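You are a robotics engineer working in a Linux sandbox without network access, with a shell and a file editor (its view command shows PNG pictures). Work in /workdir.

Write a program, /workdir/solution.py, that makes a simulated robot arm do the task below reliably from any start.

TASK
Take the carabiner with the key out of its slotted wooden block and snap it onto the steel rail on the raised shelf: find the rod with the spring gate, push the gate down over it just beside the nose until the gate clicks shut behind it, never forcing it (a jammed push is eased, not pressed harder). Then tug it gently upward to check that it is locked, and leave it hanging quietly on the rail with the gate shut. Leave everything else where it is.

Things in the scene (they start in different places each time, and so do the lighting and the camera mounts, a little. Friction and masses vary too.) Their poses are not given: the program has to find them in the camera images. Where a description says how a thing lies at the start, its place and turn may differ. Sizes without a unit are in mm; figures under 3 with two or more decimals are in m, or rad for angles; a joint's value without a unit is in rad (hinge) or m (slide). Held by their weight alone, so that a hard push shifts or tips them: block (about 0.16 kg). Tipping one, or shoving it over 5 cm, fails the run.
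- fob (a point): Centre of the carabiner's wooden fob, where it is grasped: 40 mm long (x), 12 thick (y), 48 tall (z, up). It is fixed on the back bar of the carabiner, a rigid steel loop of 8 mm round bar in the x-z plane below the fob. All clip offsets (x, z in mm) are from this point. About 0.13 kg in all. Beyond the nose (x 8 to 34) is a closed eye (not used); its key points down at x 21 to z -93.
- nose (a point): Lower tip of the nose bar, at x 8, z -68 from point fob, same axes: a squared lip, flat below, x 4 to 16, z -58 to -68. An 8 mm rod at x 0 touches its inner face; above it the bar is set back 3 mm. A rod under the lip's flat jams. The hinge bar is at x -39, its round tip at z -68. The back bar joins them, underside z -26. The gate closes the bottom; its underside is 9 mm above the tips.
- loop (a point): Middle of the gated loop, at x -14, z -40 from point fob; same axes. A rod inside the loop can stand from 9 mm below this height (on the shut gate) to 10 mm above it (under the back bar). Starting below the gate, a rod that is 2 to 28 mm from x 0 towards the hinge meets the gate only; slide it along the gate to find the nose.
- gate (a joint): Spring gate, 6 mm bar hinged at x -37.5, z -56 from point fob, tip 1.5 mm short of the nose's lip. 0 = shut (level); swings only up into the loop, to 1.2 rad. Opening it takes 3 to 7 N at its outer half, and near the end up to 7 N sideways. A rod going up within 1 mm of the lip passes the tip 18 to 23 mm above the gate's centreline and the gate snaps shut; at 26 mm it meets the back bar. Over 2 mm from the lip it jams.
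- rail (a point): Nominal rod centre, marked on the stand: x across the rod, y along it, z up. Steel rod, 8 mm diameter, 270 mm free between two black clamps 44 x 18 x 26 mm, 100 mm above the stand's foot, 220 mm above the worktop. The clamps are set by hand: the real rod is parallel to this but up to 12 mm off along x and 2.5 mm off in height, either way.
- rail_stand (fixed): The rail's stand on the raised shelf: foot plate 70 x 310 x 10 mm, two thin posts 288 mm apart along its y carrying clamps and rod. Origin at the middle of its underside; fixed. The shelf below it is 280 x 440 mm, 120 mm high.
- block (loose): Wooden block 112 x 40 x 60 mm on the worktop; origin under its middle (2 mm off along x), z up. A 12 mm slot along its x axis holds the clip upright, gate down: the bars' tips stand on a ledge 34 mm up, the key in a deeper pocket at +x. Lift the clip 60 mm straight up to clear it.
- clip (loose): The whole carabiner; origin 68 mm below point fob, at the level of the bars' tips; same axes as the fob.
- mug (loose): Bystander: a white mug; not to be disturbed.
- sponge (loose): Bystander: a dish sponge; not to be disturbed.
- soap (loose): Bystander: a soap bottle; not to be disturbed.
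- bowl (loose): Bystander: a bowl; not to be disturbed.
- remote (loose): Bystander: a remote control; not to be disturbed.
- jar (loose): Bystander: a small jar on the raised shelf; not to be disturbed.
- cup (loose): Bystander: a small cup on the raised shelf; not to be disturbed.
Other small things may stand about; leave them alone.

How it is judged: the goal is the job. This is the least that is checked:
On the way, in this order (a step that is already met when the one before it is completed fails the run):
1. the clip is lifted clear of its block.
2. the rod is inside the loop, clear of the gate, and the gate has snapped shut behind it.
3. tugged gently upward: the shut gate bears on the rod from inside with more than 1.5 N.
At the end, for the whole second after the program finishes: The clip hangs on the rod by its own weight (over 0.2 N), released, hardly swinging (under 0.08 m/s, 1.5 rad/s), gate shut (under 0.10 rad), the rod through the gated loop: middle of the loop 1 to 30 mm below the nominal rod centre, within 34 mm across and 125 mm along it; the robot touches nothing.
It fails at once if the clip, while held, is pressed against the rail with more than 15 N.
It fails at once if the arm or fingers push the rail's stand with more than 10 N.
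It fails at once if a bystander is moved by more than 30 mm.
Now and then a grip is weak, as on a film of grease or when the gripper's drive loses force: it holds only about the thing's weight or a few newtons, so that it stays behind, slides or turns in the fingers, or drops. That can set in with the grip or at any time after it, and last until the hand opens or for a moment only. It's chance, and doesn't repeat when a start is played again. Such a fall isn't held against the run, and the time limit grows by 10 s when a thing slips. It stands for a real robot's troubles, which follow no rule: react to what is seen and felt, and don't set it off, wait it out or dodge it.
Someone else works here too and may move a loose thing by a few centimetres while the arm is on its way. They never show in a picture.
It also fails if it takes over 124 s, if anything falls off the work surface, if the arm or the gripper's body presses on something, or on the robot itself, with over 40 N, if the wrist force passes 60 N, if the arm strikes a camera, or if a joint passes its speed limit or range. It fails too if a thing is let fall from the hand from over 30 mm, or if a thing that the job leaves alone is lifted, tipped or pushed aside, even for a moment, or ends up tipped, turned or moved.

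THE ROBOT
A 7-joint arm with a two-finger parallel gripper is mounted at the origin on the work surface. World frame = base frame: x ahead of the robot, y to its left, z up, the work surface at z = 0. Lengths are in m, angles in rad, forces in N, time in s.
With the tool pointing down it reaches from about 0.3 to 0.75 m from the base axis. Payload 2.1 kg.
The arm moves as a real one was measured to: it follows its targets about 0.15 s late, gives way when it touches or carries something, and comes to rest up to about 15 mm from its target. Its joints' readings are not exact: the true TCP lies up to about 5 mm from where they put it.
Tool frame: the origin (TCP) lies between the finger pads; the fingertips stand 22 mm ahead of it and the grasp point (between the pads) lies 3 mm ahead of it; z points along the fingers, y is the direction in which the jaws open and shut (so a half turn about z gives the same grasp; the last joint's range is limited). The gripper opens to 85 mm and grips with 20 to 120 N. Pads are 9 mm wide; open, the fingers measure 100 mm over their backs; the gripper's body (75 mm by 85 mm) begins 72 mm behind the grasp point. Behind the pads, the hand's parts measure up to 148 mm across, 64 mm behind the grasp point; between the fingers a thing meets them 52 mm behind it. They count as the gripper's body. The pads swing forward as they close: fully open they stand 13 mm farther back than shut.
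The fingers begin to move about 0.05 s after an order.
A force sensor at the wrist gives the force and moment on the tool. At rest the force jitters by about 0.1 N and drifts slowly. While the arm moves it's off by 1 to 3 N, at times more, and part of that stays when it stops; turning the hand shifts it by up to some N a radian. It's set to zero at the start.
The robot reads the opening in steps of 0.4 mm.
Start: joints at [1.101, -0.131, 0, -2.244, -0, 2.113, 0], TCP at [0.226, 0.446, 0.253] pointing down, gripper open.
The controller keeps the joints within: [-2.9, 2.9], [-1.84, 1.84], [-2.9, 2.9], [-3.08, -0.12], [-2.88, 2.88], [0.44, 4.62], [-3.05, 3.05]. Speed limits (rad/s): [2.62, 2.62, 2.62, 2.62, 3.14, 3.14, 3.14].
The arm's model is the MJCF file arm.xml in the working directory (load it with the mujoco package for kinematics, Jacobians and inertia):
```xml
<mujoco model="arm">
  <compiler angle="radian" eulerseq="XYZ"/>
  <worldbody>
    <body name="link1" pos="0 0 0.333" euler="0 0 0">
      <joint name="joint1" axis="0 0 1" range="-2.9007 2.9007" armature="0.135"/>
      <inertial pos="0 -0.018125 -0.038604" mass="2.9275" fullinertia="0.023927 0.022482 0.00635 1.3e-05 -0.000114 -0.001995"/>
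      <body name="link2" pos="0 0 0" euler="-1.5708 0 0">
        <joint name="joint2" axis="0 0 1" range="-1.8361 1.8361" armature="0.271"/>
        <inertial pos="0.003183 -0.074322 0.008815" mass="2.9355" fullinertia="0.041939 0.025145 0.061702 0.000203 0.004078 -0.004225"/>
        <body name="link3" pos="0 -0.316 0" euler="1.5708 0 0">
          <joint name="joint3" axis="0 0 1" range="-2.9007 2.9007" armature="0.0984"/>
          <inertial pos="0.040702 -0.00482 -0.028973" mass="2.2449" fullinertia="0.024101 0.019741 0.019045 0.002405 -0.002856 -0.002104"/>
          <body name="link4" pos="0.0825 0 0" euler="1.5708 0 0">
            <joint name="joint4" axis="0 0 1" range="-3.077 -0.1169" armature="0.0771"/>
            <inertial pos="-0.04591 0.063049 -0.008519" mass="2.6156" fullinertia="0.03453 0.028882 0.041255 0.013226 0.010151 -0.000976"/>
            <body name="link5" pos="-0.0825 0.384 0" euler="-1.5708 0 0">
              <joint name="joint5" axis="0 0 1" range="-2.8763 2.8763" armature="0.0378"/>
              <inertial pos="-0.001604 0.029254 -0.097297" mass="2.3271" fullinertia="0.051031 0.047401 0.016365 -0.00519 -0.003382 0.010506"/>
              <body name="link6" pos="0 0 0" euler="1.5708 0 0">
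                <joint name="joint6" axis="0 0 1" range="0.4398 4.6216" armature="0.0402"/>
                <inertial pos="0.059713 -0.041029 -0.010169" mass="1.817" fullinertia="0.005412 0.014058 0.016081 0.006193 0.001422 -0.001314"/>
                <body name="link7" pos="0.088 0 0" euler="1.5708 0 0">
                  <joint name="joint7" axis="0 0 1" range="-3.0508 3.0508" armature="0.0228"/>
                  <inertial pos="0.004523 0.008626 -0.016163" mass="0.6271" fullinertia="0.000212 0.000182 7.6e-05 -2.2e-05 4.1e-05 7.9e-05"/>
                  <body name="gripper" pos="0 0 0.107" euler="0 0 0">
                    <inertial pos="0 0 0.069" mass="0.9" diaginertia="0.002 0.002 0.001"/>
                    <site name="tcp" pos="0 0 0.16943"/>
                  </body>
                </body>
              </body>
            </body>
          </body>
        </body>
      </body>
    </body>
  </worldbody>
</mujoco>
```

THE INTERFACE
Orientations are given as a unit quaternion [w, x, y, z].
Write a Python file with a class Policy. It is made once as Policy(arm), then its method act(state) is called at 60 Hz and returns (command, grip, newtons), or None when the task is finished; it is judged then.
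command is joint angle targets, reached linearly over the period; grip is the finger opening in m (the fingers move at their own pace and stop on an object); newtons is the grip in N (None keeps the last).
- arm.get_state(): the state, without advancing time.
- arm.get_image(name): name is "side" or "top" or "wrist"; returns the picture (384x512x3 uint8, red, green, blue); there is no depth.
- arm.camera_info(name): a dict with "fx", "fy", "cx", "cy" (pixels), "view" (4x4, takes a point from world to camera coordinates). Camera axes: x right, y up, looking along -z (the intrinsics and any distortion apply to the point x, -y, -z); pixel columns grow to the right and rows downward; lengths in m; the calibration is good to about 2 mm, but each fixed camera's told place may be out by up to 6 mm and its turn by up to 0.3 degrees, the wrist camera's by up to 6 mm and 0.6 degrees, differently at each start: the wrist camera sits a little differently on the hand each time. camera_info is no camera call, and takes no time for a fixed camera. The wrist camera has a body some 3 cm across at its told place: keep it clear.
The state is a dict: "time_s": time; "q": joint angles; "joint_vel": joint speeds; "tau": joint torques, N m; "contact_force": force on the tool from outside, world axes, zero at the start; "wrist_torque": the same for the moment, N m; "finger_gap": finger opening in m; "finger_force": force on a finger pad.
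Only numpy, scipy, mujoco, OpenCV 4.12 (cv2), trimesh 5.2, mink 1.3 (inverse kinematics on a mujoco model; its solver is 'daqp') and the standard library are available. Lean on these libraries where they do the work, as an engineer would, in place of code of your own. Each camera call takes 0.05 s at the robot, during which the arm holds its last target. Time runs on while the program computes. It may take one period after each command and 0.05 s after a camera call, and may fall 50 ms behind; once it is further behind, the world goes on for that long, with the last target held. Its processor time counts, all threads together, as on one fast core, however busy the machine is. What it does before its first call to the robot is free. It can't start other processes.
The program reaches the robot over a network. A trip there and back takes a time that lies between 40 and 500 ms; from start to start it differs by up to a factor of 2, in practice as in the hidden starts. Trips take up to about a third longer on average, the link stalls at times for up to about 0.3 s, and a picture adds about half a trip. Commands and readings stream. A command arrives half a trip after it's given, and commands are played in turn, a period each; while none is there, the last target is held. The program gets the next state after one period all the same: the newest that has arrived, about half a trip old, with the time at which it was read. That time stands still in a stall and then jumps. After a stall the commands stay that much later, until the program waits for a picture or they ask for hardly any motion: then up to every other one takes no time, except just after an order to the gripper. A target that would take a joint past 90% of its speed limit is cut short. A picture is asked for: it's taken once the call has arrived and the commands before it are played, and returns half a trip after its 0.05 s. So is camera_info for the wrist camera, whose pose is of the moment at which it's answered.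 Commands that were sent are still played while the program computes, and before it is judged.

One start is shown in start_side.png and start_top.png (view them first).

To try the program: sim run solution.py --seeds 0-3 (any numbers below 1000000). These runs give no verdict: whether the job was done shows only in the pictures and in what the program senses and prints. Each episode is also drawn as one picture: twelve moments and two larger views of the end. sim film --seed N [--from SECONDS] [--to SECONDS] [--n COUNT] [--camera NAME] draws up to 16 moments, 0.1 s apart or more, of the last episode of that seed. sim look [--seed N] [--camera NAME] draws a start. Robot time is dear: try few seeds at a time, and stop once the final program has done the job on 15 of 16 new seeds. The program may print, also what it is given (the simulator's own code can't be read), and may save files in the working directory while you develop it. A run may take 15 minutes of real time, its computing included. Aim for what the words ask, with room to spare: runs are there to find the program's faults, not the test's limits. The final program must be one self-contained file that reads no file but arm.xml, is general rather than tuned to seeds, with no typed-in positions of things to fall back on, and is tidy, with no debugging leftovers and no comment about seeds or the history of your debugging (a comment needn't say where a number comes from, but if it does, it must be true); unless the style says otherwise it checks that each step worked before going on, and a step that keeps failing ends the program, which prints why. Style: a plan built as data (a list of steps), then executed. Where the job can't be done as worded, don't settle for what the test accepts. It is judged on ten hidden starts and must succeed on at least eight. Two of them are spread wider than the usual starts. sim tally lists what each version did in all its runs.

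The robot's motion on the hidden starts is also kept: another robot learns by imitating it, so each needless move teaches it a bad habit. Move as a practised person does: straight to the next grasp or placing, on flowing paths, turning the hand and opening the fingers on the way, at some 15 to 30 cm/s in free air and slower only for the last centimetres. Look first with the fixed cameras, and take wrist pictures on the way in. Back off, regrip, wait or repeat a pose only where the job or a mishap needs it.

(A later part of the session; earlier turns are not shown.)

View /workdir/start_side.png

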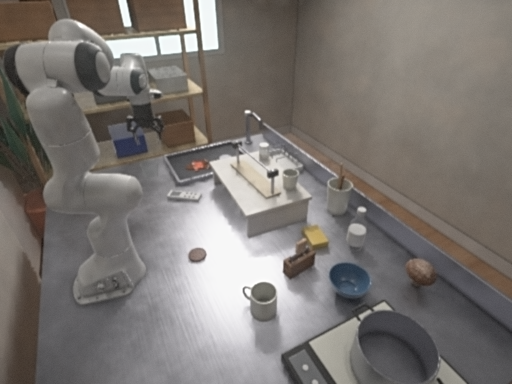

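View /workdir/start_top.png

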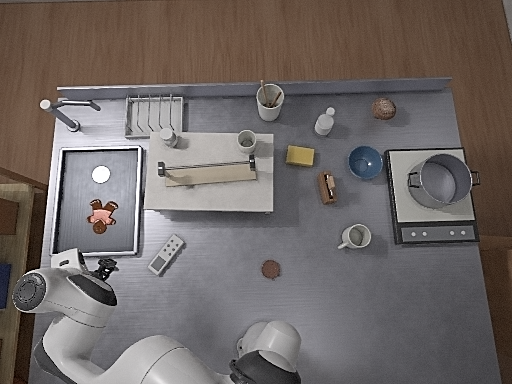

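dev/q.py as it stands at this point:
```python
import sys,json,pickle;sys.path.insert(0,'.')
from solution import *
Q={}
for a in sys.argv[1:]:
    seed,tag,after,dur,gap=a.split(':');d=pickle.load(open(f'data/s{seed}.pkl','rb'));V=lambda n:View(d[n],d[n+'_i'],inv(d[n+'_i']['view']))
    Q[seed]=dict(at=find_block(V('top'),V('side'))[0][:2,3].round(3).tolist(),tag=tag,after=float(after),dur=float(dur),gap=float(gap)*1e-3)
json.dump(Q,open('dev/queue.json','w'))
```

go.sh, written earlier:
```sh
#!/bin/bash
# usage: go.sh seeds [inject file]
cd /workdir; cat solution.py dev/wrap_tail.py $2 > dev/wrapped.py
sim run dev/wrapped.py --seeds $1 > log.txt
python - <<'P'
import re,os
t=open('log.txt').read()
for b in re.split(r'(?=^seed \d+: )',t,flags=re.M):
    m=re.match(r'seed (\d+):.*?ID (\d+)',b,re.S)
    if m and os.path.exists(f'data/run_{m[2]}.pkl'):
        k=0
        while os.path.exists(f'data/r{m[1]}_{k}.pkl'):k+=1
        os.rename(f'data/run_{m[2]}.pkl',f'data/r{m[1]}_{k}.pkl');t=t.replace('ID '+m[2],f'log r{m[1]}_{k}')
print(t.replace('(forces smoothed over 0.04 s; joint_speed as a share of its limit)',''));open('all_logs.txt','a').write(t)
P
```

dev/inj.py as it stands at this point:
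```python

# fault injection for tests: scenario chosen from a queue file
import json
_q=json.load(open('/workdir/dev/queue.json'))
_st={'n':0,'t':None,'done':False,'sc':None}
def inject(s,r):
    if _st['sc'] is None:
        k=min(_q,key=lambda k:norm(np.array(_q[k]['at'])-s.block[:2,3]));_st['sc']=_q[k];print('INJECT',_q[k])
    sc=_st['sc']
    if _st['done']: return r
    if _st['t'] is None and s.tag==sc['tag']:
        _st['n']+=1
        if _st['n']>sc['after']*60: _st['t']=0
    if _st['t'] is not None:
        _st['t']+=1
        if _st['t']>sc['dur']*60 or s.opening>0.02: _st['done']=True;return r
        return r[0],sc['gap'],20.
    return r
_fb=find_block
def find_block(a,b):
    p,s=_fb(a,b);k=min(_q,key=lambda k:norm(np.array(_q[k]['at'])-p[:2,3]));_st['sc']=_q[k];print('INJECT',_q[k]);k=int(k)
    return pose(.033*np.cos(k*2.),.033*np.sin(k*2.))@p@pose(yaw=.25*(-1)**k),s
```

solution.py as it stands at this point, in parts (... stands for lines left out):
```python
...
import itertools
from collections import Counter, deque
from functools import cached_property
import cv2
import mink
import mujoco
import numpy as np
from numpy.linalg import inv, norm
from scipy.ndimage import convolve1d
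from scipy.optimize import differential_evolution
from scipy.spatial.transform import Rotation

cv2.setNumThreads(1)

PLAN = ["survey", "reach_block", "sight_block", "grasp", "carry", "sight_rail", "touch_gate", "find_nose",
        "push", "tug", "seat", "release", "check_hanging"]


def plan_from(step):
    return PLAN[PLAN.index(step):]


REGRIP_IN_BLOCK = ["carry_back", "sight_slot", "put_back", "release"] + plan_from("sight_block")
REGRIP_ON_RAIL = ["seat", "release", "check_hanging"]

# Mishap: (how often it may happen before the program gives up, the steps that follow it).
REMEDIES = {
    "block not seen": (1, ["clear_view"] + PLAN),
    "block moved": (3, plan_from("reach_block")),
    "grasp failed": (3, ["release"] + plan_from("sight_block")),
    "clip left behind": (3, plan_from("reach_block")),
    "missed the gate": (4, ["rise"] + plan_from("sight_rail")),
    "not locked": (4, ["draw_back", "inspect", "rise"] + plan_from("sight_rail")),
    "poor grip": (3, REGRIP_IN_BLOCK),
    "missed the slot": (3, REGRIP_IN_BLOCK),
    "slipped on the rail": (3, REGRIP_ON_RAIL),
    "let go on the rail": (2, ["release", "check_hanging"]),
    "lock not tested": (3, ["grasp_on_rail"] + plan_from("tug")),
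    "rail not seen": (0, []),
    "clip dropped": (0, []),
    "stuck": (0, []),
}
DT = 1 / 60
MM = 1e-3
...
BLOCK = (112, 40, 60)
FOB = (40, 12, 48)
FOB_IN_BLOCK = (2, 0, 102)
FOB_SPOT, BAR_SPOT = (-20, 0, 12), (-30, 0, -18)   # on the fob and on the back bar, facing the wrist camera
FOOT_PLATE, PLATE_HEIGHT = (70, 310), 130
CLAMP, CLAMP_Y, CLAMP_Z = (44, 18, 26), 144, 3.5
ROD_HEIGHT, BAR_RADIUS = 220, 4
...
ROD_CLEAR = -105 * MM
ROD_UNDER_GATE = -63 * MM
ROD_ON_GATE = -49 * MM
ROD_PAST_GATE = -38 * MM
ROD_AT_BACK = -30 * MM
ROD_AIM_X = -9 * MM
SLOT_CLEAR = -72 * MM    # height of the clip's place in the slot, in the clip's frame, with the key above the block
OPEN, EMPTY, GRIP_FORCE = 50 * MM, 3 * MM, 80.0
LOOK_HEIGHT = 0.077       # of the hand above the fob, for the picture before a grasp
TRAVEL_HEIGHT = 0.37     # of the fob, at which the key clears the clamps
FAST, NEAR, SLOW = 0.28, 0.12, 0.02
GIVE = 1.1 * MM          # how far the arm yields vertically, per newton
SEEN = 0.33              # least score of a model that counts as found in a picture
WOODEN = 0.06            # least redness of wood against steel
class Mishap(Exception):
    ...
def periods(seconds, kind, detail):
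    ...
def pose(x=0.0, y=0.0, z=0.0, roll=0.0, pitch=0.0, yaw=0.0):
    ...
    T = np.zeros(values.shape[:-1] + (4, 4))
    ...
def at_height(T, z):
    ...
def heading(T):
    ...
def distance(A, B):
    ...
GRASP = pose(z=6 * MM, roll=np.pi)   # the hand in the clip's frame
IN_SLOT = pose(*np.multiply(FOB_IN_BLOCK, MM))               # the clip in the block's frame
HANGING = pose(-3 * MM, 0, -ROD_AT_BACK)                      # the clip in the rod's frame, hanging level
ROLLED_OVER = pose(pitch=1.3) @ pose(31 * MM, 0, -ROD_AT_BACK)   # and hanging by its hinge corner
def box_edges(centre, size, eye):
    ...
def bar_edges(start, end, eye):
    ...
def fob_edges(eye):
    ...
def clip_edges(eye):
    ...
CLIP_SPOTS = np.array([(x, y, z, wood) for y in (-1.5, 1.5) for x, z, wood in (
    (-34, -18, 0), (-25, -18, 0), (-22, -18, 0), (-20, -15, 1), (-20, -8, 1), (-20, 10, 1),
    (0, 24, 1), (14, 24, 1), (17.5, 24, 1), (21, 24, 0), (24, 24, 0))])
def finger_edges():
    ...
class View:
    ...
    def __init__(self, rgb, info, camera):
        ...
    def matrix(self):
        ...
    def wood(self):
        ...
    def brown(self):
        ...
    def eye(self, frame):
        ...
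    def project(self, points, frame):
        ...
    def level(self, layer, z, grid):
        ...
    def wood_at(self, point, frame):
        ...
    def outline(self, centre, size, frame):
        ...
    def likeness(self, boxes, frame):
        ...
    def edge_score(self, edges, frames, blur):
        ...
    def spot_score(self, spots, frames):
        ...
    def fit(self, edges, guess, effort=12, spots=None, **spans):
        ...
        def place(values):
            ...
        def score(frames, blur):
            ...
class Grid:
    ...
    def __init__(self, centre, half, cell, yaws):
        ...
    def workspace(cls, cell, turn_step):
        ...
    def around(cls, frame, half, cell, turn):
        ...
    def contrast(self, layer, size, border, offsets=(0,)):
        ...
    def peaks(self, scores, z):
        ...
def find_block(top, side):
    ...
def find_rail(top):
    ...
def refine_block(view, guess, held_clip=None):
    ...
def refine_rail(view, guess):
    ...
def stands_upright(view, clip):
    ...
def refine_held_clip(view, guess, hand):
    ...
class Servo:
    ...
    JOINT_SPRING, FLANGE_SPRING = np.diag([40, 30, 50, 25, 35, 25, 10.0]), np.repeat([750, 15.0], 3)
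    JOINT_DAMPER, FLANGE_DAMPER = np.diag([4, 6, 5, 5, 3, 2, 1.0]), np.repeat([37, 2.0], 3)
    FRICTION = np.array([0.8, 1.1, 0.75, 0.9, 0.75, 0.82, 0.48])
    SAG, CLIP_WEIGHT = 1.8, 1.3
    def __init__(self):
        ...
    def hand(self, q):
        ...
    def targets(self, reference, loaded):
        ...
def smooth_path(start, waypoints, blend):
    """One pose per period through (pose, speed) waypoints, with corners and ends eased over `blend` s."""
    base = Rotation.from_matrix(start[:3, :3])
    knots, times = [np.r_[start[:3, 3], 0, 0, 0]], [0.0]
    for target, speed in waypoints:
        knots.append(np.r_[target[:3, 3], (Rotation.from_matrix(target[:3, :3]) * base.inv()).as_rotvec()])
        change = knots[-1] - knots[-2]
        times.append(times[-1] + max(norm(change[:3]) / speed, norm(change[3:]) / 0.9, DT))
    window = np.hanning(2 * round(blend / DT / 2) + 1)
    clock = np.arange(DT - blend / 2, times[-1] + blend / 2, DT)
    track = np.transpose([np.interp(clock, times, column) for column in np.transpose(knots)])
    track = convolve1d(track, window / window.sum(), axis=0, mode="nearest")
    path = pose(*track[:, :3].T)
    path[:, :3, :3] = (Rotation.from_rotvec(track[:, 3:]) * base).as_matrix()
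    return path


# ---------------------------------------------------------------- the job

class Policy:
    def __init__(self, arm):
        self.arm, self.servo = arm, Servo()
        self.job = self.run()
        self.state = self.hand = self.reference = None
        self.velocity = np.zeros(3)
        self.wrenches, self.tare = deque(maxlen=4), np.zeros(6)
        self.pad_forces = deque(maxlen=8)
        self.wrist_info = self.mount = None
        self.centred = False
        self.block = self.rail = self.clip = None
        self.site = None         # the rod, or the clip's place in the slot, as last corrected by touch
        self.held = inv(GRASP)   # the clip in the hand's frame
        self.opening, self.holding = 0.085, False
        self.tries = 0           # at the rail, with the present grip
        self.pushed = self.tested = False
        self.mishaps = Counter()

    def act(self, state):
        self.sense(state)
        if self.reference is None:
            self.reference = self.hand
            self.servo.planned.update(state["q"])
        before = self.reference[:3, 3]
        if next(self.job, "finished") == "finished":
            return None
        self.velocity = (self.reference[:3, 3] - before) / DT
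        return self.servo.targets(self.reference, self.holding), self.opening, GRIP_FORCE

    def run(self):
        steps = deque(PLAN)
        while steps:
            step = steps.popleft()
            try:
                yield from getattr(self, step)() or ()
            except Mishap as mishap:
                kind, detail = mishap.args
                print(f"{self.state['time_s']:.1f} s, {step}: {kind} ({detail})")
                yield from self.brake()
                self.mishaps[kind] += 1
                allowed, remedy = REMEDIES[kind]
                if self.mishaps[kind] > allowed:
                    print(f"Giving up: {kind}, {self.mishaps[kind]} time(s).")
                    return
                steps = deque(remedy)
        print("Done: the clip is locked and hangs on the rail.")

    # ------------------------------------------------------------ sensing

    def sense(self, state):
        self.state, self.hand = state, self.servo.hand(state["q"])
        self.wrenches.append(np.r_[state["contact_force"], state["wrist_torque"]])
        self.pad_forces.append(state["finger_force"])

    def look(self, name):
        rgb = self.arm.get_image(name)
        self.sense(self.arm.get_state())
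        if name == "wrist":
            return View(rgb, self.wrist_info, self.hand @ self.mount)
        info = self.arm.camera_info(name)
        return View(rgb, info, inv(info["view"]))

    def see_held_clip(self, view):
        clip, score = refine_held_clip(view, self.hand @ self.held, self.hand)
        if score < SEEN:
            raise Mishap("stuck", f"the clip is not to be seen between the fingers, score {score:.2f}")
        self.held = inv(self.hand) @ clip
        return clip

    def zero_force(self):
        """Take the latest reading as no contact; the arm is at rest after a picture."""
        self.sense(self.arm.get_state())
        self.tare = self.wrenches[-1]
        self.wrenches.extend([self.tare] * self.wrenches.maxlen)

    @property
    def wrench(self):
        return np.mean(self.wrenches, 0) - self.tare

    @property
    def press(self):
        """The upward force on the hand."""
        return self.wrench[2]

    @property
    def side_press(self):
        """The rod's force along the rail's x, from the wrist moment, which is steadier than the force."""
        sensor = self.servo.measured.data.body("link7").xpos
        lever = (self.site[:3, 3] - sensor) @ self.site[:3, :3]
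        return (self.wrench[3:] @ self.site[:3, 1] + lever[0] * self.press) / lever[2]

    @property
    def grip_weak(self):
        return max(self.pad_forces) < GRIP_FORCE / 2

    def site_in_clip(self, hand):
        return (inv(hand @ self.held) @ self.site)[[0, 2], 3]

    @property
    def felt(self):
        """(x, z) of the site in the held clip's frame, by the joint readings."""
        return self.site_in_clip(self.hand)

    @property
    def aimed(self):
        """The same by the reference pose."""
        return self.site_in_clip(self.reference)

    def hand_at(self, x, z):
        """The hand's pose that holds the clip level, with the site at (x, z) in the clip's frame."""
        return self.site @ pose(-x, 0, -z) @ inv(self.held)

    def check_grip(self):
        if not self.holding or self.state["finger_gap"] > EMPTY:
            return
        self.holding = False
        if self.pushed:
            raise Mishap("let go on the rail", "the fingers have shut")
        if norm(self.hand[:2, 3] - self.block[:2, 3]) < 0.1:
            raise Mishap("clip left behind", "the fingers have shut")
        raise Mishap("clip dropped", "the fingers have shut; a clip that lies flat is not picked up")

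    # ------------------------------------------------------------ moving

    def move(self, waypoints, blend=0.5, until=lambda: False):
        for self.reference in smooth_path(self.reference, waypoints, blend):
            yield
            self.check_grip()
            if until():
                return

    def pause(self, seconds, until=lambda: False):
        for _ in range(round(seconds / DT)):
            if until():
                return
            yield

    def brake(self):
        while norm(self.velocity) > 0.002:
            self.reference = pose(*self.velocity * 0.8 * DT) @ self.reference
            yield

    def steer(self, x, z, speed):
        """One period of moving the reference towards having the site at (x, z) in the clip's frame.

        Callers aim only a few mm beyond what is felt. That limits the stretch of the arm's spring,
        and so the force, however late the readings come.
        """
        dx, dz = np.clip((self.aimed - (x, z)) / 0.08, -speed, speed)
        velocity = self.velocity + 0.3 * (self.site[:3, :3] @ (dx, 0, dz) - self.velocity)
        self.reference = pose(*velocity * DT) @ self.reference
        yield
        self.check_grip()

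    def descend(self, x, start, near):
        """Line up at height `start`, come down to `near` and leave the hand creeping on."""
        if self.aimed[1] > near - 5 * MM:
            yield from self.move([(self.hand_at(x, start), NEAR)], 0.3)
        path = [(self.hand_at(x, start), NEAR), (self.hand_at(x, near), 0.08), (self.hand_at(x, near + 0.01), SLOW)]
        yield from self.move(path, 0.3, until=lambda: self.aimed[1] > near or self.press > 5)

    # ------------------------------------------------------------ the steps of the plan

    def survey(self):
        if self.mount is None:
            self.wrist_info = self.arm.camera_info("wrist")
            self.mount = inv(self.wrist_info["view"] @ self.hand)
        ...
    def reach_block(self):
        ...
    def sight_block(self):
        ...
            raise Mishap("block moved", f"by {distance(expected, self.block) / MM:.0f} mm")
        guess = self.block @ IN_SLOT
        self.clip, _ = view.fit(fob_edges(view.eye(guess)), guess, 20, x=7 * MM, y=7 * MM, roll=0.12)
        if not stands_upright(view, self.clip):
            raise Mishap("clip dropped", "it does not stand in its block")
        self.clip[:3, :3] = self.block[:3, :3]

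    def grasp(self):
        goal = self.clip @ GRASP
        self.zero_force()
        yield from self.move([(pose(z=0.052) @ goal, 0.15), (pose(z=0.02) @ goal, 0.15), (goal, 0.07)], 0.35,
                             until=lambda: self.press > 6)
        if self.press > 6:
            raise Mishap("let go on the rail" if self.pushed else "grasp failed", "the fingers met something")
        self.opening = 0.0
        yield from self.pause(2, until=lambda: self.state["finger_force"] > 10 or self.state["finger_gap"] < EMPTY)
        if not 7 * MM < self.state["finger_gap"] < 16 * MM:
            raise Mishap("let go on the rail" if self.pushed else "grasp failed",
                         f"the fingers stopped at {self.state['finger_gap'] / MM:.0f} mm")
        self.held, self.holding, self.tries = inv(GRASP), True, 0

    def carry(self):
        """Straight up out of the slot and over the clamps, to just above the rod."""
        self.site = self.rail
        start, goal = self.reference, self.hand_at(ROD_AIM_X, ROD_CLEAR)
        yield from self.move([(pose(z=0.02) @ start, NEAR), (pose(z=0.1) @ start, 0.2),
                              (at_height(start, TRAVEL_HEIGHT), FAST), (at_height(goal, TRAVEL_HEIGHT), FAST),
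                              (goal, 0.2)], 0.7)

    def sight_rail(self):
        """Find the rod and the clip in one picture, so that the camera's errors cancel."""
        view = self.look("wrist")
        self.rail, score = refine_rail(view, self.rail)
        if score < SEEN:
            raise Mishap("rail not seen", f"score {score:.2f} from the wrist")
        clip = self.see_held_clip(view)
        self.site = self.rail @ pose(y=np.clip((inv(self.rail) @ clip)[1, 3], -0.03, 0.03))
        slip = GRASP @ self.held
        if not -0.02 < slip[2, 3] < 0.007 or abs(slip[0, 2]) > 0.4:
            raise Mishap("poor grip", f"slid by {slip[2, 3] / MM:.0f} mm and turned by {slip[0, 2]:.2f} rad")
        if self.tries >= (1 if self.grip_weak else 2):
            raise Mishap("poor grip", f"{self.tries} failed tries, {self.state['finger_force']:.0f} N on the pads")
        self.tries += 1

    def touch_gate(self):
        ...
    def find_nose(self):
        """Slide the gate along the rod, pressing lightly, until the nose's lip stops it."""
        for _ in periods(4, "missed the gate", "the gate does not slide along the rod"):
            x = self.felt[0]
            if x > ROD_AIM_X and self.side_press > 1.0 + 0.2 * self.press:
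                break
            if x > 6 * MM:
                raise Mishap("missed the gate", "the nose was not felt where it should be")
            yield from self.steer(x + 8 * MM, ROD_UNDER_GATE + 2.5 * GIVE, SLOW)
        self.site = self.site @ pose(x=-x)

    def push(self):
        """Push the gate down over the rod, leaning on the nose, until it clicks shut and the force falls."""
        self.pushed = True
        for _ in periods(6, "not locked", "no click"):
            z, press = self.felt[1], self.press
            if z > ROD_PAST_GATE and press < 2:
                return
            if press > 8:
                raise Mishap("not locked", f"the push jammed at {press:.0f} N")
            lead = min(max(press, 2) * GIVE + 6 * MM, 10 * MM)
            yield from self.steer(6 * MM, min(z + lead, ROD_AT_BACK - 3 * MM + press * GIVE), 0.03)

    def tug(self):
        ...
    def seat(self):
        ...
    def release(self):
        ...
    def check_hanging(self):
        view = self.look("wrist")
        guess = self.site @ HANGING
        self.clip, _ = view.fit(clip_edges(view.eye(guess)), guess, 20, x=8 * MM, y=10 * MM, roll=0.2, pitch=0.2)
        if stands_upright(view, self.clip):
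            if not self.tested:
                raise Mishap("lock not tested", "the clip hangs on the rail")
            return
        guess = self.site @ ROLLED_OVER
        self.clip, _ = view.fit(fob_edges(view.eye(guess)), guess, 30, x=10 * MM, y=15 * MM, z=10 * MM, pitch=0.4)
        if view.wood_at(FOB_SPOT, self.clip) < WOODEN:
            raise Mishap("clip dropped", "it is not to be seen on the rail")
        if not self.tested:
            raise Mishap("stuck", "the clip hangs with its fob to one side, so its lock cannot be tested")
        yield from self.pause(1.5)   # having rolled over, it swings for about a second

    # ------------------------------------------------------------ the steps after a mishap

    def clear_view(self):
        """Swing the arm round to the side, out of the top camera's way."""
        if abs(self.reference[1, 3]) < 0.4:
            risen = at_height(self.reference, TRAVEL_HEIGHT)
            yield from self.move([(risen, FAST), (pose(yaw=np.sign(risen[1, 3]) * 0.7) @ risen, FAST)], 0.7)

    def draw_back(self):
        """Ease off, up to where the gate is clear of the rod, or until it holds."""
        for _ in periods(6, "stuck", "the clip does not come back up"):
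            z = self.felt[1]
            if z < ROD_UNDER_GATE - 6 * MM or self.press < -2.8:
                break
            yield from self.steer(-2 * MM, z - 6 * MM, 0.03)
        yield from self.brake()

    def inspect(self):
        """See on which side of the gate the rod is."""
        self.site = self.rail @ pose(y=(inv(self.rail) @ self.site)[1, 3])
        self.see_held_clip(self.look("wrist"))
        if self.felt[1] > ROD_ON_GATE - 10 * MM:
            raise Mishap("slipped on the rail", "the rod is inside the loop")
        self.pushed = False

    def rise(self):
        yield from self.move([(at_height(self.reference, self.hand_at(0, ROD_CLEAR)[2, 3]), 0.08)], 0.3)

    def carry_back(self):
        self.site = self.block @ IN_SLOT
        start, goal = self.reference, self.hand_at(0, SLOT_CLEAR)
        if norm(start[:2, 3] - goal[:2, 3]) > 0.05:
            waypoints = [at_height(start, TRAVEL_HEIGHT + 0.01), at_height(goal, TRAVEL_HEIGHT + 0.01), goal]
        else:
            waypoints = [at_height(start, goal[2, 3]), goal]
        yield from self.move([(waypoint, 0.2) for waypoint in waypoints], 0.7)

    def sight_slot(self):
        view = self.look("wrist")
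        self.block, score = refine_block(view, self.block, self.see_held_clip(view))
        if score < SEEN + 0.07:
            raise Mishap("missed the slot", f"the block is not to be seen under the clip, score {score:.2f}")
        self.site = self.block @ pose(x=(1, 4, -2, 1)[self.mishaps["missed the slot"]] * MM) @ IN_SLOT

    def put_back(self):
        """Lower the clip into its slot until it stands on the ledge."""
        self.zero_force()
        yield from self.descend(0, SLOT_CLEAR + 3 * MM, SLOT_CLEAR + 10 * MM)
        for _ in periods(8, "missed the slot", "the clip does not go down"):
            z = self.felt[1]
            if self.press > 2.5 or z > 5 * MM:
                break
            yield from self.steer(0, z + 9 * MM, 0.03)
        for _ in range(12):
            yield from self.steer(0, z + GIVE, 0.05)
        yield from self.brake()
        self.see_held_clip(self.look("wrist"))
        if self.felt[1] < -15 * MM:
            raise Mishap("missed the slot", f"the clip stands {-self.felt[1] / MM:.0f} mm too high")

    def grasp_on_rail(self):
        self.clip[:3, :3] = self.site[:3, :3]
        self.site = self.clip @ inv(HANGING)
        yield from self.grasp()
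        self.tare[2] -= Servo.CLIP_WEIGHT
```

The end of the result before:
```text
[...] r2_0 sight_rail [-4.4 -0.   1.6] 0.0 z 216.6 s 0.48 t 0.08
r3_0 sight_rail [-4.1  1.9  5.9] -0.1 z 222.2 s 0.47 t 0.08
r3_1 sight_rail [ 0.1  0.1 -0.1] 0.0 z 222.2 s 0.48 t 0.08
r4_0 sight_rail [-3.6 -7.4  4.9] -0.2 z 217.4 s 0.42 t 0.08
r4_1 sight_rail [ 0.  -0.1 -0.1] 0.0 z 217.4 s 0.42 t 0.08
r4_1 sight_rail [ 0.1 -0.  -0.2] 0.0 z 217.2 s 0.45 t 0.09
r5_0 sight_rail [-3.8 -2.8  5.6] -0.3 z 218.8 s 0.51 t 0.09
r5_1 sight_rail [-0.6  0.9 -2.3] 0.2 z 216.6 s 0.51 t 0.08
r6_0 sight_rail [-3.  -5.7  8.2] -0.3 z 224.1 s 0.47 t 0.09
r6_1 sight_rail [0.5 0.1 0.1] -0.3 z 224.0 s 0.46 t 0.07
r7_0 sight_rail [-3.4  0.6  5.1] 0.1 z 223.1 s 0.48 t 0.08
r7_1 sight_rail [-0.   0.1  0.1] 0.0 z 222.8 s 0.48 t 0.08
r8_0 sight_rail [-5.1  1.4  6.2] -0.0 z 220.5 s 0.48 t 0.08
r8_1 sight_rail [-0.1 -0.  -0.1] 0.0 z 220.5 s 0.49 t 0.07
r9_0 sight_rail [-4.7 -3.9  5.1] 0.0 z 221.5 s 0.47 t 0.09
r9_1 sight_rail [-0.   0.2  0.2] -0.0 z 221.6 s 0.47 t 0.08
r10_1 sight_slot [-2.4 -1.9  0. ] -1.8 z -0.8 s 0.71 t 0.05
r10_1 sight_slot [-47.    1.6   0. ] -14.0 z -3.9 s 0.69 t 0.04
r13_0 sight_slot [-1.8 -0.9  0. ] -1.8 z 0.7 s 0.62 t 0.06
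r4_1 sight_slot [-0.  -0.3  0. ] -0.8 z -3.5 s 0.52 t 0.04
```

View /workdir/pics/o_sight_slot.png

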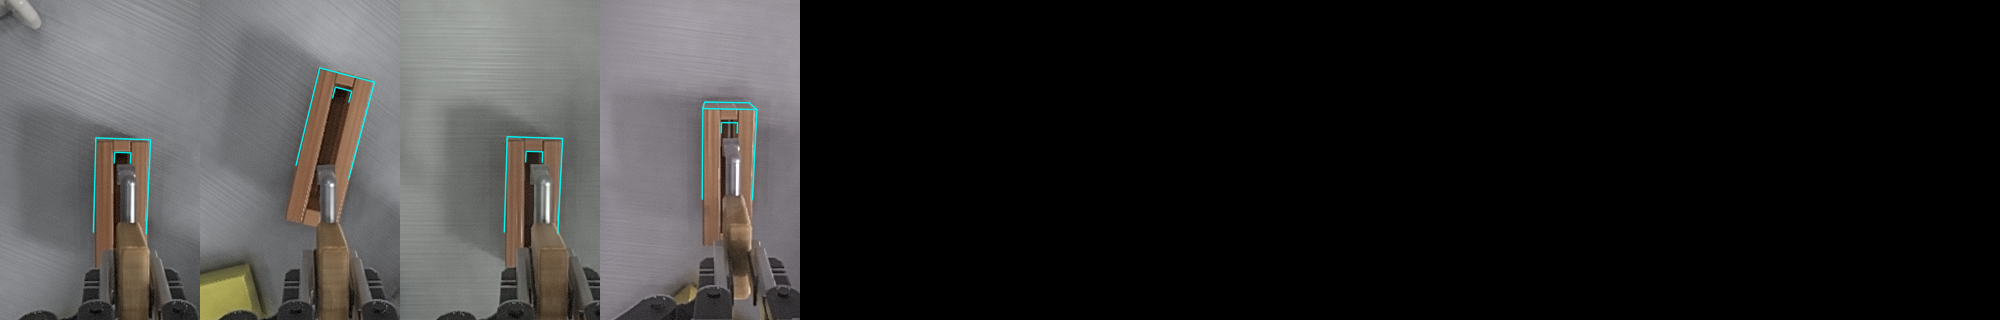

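```bash
cd /workdir; python - <<'E'
s=open('solution.py').read()
def rep(a,b):
    global s
    assert a in s,a
    s=s.replace(a,b)
rep('''"sight_block", "grasp", "carry", "sight_rail", "touch_gate", "find_nose",
        "push",''','''"sight_block", "reach_fob", "close", "carry", "sight_rail", "touch_gate",
        "find_nose", "push",''')
rep('''REGRIP_ON_RAIL = ["seat", "release", "check_hanging"]
''','')
rep('''    "clip left behind"''','''    "weak grip": (3, ["loosen"] + plan_from("close")),
    "clip left behind"''')
rep('(3, REGRIP_ON_RAIL)','(3, plan_from("seat"))')
rep('(2, ["release", "check_hanging"])','(2, plan_from("release"))')
rep('["grasp_on_rail"] + plan_from("tug")','["reach_fob", "close"] + plan_from("tug")')
rep('["draw_back", "inspect", "rise"]','["ease_off", "inspect", "rise"]')
a=s.index('    def grasp(self):');b=s.index('    def sight_rail')
s=s[:a]+'''    def reach_fob(self):
        goal = self.clip @ GRASP
        self.zero_force()
        yield from self.move([(pose(z=0.052) @ goal, 0.15), (pose(z=0.02) @ goal, 0.15), (goal, 0.07)], 0.35,
                             until=lambda: self.press > 6)
        if self.press > 6:
            raise Mishap("let go on the rail" if self.pushed else "grasp failed", "the fingers met something")

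    def close(self):
        self.opening = 0.0
        yield from self.pause(1.3, until=lambda: self.state["finger_force"] > GRIP_FORCE / 2
                              or self.state["finger_gap"] < EMPTY)
        if not 7 * MM < self.state["finger_gap"] < 16 * MM:
            raise Mishap("let go on the rail" if self.pushed else "grasp failed",
                         f"the fingers stopped at {self.state['finger_gap'] / MM:.0f} mm")
        self.held, self.holding, self.tries = inv(GRASP), True, 0
        self.tare = self.tare - (0, 0, Servo.CLIP_WEIGHT, 0, 0, 0)

    def carry(self):
        """Straight up out of the slot, then in an arc over the nearer clamp to just above the rod."""
        self.site = self.rail
        start, goal = self.reference, self.hand_at(ROD_AIM_X, ROD_CLEAR)
        way = goal[:2, 3] - start[:2, 3]
        top = pose(*way * max(1 - (CLAMP_Y * MM + 0.12) / norm(way), 0)) @ at_height(start, TRAVEL_HEIGHT)
        path = [(pose(z=0.02) @ start, NEAR), (pose(z=0.07) @ start, 0.2), (pose(z=0.16) @ start, FAST), (top, FAST),
                (at_height(goal, TRAVEL_HEIGHT), FAST), (goal, 0.2)]
        yield from self.move(path, 0.7, until=lambda: self.grip_weak and distance(self.reference, start) < 0.03)
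        if distance(self.reference, start) < 0.03:
            raise Mishap("weak grip", f"{self.state['finger_force']:.0f} N on the pads")

'''+s[b:]
rep('''        if stands_upright(view, self.clip):
            if not self.tested:
''','''        if stands_upright(view, self.clip):
            if not self.tested:
                self.clip[:3, :3] = self.site[:3, :3]
                self.site = self.clip @ inv(HANGING)
''')
s=s[:s.index('\n    def grasp_on_rail')]
a=s.index('    def clear_view');b=s.index('    def inspect')
s=s[:a]+'''    def clear_view(self):
        """Go back to where the arm started, out of the fixed cameras' way."""
        if distance(self.reference, self.home) > 0.1:
            yield from self.move([(at_height(T, TRAVEL_HEIGHT), FAST) for T in (self.reference, self.home)], 0.7)

    def loosen(self):
        """Stand the clip on its ledge again and open the fingers a little."""
        yield from self.move([(self.clip @ GRASP, 0.06)], 0.3)
        self.opening, self.holding = OPEN / 2, False
        yield from self.pause(1.3, until=lambda: self.state["finger_gap"] > 0.4 * OPEN)

    def ease_off(self):
        yield from self.draw_up(ROD_UNDER_GATE)
        yield from self.brake()

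'''+s[b:]
rep('> ROD_ON_GATE - 10 * MM:','> ROD_ON_GATE - 9 * MM:')
rep('''        self.pushed = False

    def rise(self):
''','''
    def rise(self):
        if self.pushed and not (yield from self.draw_up(ROD_UNDER_GATE - 6 * MM)):
            self.site = self.site @ pose(z=ROD_ON_GATE - self.felt[1])
            raise Mishap("slipped on the rail", "the gate holds the rod after all")
        self.pushed = False
''')
rep('''    # ------------------------------------------------------------ the steps of the plan''','''    def draw_up(self, height):
        """Come up gently until the rod is at `height` (True) or the shut gate holds the clip back (False)."""
        for _ in periods(6, "stuck", "the clip does not come back up"):
            z = self.felt[1]
            if z < height or self.press < -2.8:
                return z < height
            yield from self.steer(-2 * MM, z - 6 * MM, SLOW)

    # ------------------------------------------------------------ the steps of the plan''')
rep('self.state = self.hand = self.reference = None','self.state = self.hand = self.reference = self.home = None')
rep('            self.reference = self.hand\n','            self.reference = self.home = self.hand\n')
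rep('ROD_UNDER_GATE + 2.5 * GIVE, SLOW)','ROD_UNDER_GATE + 2.5 * GIVE, 0.015)')
rep('press * GIVE), 0.03)','press * GIVE), 0.016)')
rep('periods(6, "not locked", "no click")','periods(5, "not locked", "no click")')
rep('self.steer(0, z + 9 * MM, 0.03)','self.steer(0, z + 9 * MM, SLOW)')
rep('''raise Mishap("missed the slot", f"the block is not to be seen under the clip, score {score:.2f}")''','''raise Mishap("stuck", f"the block is not to be seen under the clip, score {score:.2f}")''')
open('solution.py','w').write(s)
s=open('dev/inj.py').read()
rep("        return r[0],sc['gap'],20.","        return r[0],sc['gap'],20.")
open('dev/inj.py','w').write(s)
E
python dev/q.py 10:find_nose:0:30:11.935 13:touch_gate:0.5:30:11.945 14:carry:0:30:11 15:carry:0.9:0.3:14 2:carry:2.2:0.07:12.2; dev/go.sh 2,10,13-15 dev/inj.py | grep -v drawn| grep -v "fit sight_block"
```

```text
seed 2: ran (22.37 s, 0.48 s of it while the program computed)
  peaks : {'wrist_N': 6.12, 'joint_speed': 0.31}
  printed:
    log r2_1
    INJECT {'at': [0.445, -0.205], 'tag': 'carry', 'after': 2.2, 'dur': 0.07, 'gap': 0.012199999999999999}
    7.1 s, carry: weak grip (4 N on the pads)
       fit sight_rail 26 [-1.2  1.4 -2.6] [ 0.   0.  -0.8] 0.48
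       fit sight_rail 14 [-0.5  1.1 -2.8] [-0.  -0.9 -0. ] 0.48
       fit sight_rail 14 [ 0.6  1.3 -5.7] [ 0.  -0.5 -0. ] 0.49
       fit check_hanging 14 [-0.7 -0.8  0. ] [ 0.3 -2.2  0. ] 0.52
    Done: the clip is locked and hangs on the rail.
    survey 0.0, reach_block 0.8, sight_block 4.6, reach_fob 5.0, close 6.1, carry 6.7, loosen 7.4, close 8.2, carry 8.7, sight_rail 11.6, touch_gate 12.1, find_nose 13.4, push 14.7, tug 16.6, seat 17.9, release 19.3, check_hanging 20.5
    peak {'loosen': 3.0, 'touch_gate': 1.7, 'find_nose': 4.2, 'push': 4.2, 'tug': 5.9, 'seat': 4.7}
    shift [('find_nose', [0.0, 3.6]), ('push', [-0.0, 0.0])]
    WEAK 7.0(carry)-10.6(carry) median 3.7
seed 10: ran (48.28 s, 1.52 s of it while the program computed)
  peaks : {'wrist_N': 5.88, 'joint_speed': 0.28}
  printed:
    log r10_2
    INJECT {'at': [0.48, -0.21], 'tag': 'find_nose', 'after': 0.0, 'dur': 30.0, 'gap': 0.011935000000000001}
    4.9 s, sight_block: block moved (by 41 mm)
       fit sight_rail 26 [-1.6  2.4 -1.6] [0.  0.  0.2] 0.48
       fit sight_rail 14 [ 1.1 -0.5 -0.9] [ 0.  -0.2  0. ] 0.55
       fit sight_rail 14 [ 1.6 -0.5 -2. ] [-0. -0. -0.] 0.56
    15.7 s, find_nose: missed the gate (the nose was not felt where it should be)
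       fit sight_rail 26 [-0.7  1.6 -3.1] [0.  0.  0.1] 0.47
       fit sight_rail 14 [ 4.  -0.3 -2.9] [-0.  -3.5  0. ] 0.47
       fit sight_rail 14 [ 3.4 -0.9 -2.1] [  0.  -10.1  -0. ] 0.57
    17.1 s, sight_rail: poor grip (1 failed tries, 2 N on the pads)
       fit sight_slot 14 [-0.4  0.5  1.4] [0.  0.2 0. ] 0.59
       fit sight_slot 14 [ 1.7 -0.4  1.6] [ -0. -10.   0.] 0.60
       fit sight_slot 6 [4.8 2.7 0. ] [0.  0.  3.9] 0.70
       fit put_back 14 [-0.1 -0.3  0.2] [ 0.  -0.1 -0. ] 0.58
       fit put_back 14 [ 4.3 -0.3 -2.2] [-0.  -8.1  0. ] 0.58
    24.8 s, put_back: missed the slot (the clip stands 23 mm too high)
       fit sight_slot 14 [-0.1 -0.4  0.8] [-0.  -0.2 -0. ] 0.58
       fit sight_slot 14 [ 1.8 -1.   1.7] [ -0.  -10.2  -0. ] 0.58
       fit sight_slot 6 [14.8  0.6  0. ] [0.  0.  1.1] 0.49
       fit put_back 14 [1.2 0.4 2.5] [0. 1. 0.] 0.52
       fit put_back 14 [-2.3 -2.1 11.5] [ -0.  -12.6  -0. ] 0.57
       fit sight_rail 26 [-0.   3.1 -1. ] [ 0.   0.  -0.5] 0.51
       fit sight_rail 14 [-0.1 -0.6 -1.2] [-0.   0.2 -0. ] 0.56
       fit sight_rail 14 [ 0.7 -0.6 -2.8] [-0.   0.6 -0. ] 0.56
       fit check_hanging 14 [-1.7 -0.8  0. ] [-0.6 -1.3 -0. ] 0.58
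    Done: the clip is locked and hangs on the rail.
    survey 0.0, reach_block 0.8, sight_block 4.6, reach_block 4.9, sight_block 6.1, reach_fob 6.6, close 7.6, carry 8.3, sight_rail 11.3, touch_gate 11.7, find_nose 13.4, rise 15.8, sight_rail 16.6, carry_back 17.1, sight_slot 20.9, put_back 21.2, carry_back 24.8, sight_slot 25.9, put_back 26.2, release 31.1, sight_block 32.5, reach_fob 32.9, close 34.0, carry 34.5, sight_rail 37.6, touch_gate 38.0, find_nose 39.5, push 40.9, tug 42.8, seat 44.0, release 45.2, check_hanging 46.4
    peak {'touch_gate': 1.7, 'find_nose': 3.9, 'rise': 2.0, 'carry_back': 4.9, 'put_back': 7.8, 'push': 4.0, 'tug': 5.3, 'seat': 4.2}
    shift [('find_nose', [0.0, -0.1]), ('find_nose', [0.0, -1.9]), ('push', [1.2, 0.0])]
    WEAK 13.8(find_nose)-30.7(put_back) median 2.2
seed 13: ran (45.08 s, 1.31 s of it while the program computed)
  peaks : {'wrist_N': 6.09, 'joint_speed': 0.3}
  printed:
    log r13_1
    INJECT {'at': [0.455, -0.17], 'tag': 'touch_gate', 'after': 0.5, 'dur': 30.0, 'gap': 0.011945}
    4.8 s, sight_block: block moved (by 47 mm)
       fit sight_rail 26 [0.7 2.  4.6] [ 0.   0.  -0.9] 0.46
       fit sight_rail 14 [1.2 0.  0. ] [-0.   1.1 -0. ] 0.46
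       fit sight_rail 14 [ 1.6  0.1 -1.4] [-0.   1.6  0. ] 0.46
    15.4 s, find_nose: missed the gate (the nose was not felt where it should be)
       fit sight_rail 26 [0.3 3.2 2.6] [ 0.   0.  -1.3] 0.46
       fit sight_rail 14 [ 3.7 -0.1 -1.9] [-0.  -3.4 -0. ] 0.39
       fit sight_rail 14 [ 3.9 -0.1 -1.7] [ 0. -8.  0.] 0.47
    16.8 s, sight_rail: poor grip (1 failed tries, 2 N on the pads)
       fit sight_slot 14 [-0.7 -0.2  1.8] [ 0.   0.2 -0. ] 0.52
       fit sight_slot 14 [ 1.8 -0.5  2.9] [-0.  -8.3 -0. ] 0.53
       fit sight_slot 6 [10.3  2.   0. ] [0.  0.  4.1] 0.63
       fit put_back 14 [0.1 0.3 1.1] [-0.   1.4 -0. ] 0.46
       fit put_back 14 [ 1.1 -0.2  3.4] [ 0.  -5.3  0. ] 0.48
       fit sight_rail 26 [-0.3  1.8  3.3] [ 0.   0.  -0.1] 0.47
       fit sight_rail 14 [0.5 0.1 0.3] [ 0.   1.2 -0. ] 0.45
       fit sight_rail 14 [ 1.   0.1 -0.6] [ 0.   1.3 -0. ] 0.45
       fit check_hanging 14 [-1.5 -1.2  0. ] [ 1.  -2.8  0. ] 0.49
    Done: the clip is locked and hangs on the rail.
    survey 0.0, reach_block 0.8, sight_block 4.5, reach_block 4.8, sight_block 5.8, reach_fob 6.2, close 7.3, carry 7.9, sight_rail 11.1, touch_gate 11.5, find_nose 13.1, rise 15.4, sight_rail 16.3, carry_back 16.8, sight_slot 20.8, put_back 21.2, release 27.8, sight_block 29.1, reach_fob 29.5, close 30.5, carry 31.1, sight_rail 34.2, touch_gate 34.5, find_nose 36.1, push 37.4, tug 39.3, seat 40.7, release 42.0, check_hanging 43.2
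    peak {'touch_gate': 1.9, 'find_nose': 4.4, 'rise': 2.1, 'carry_back': 2.9, 'put_back': 7.1, 'push': 4.5, 'tug': 4.6, 'seat': 4.6}
    shift [('find_nose', [0.0, -1.8]), ('find_nose', [0.0, -0.6]), ('push', [-0.0, 0.0])]
    WEAK 12.4(touch_gate)-27.1(put_back) median 1.7
seed 14: ran (25.77 s, 0.62 s of it while the program computed)
  peaks : {'wrist_N': 5.52, 'joint_speed': 0.28}
  printed:
    log r14_0
    INJECT {'at': [0.51, -0.145], 'tag': 'carry', 'after': 0.0, 'dur': 30.0, 'gap': 0.011}
    5.2 s, sight_block: block moved (by 42 mm)
    8.8 s, carry: weak grip (20 N on the pads)
       fit sight_rail 26 [-1.   1.8  1.4] [0.  0.  0.4] 0.45
       fit sight_rail 14 [ 1.2 -1.5 -1. ] [-0.   0.5  0. ] 0.47
       fit sight_rail 14 [ 2.4 -1.3 -4.3] [-0.   1.3  0. ] 0.48
       fit check_hanging 14 [-2.2 -2.2  0. ] [-0.6 -3.1 -0. ] 0.44
    Done: the clip is locked and hangs on the rail.
    survey 0.0, reach_block 1.1, sight_block 4.7, reach_block 5.2, sight_block 6.2, reach_fob 6.7, close 7.8, carry 8.4, loosen 9.1, close 10.0, carry 10.5, sight_rail 13.5, touch_gate 14.0, find_nose 15.7, push 17.4, tug 19.8, seat 21.1, release 22.6, check_hanging 23.8
    peak {'loosen': 1.3, 'touch_gate': 1.4, 'find_nose': 4.3, 'push': 4.0, 'tug': 5.2, 'seat': 4.4}
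    shift [('find_nose', [0.0, -0.1]), ('push', [0.8, 0.0])]
    WEAK 8.7(carry)-10.5(carry) median 20.2
seed 15: ran (13.37 s, 0.36 s of it while the program computed)
  peaks : {'wrist_N': 3.32, 'joint_speed': 0.3}
  printed:
    log r15_0
    INJECT {'at': [0.495, -0.305], 'tag': 'carry', 'after': 0.9, 'dur': 0.3, 'gap': 0.014}
    9.3 s, carry: clip left behind (the fingers have shut)
    11.9 s, sight_block: clip dropped (it does not stand in its block)
    Giving up: clip dropped, 1 time(s).
    survey 0.0, reach_block 0.8, sight_block 5.2, reach_fob 5.5, close 6.6, carry 7.6, reach_block 9.7, sight_block 11.4
    peak {}
    shift []
    WEAK 8.9(carry)-9.3(carry) median 0.0
5 run
```

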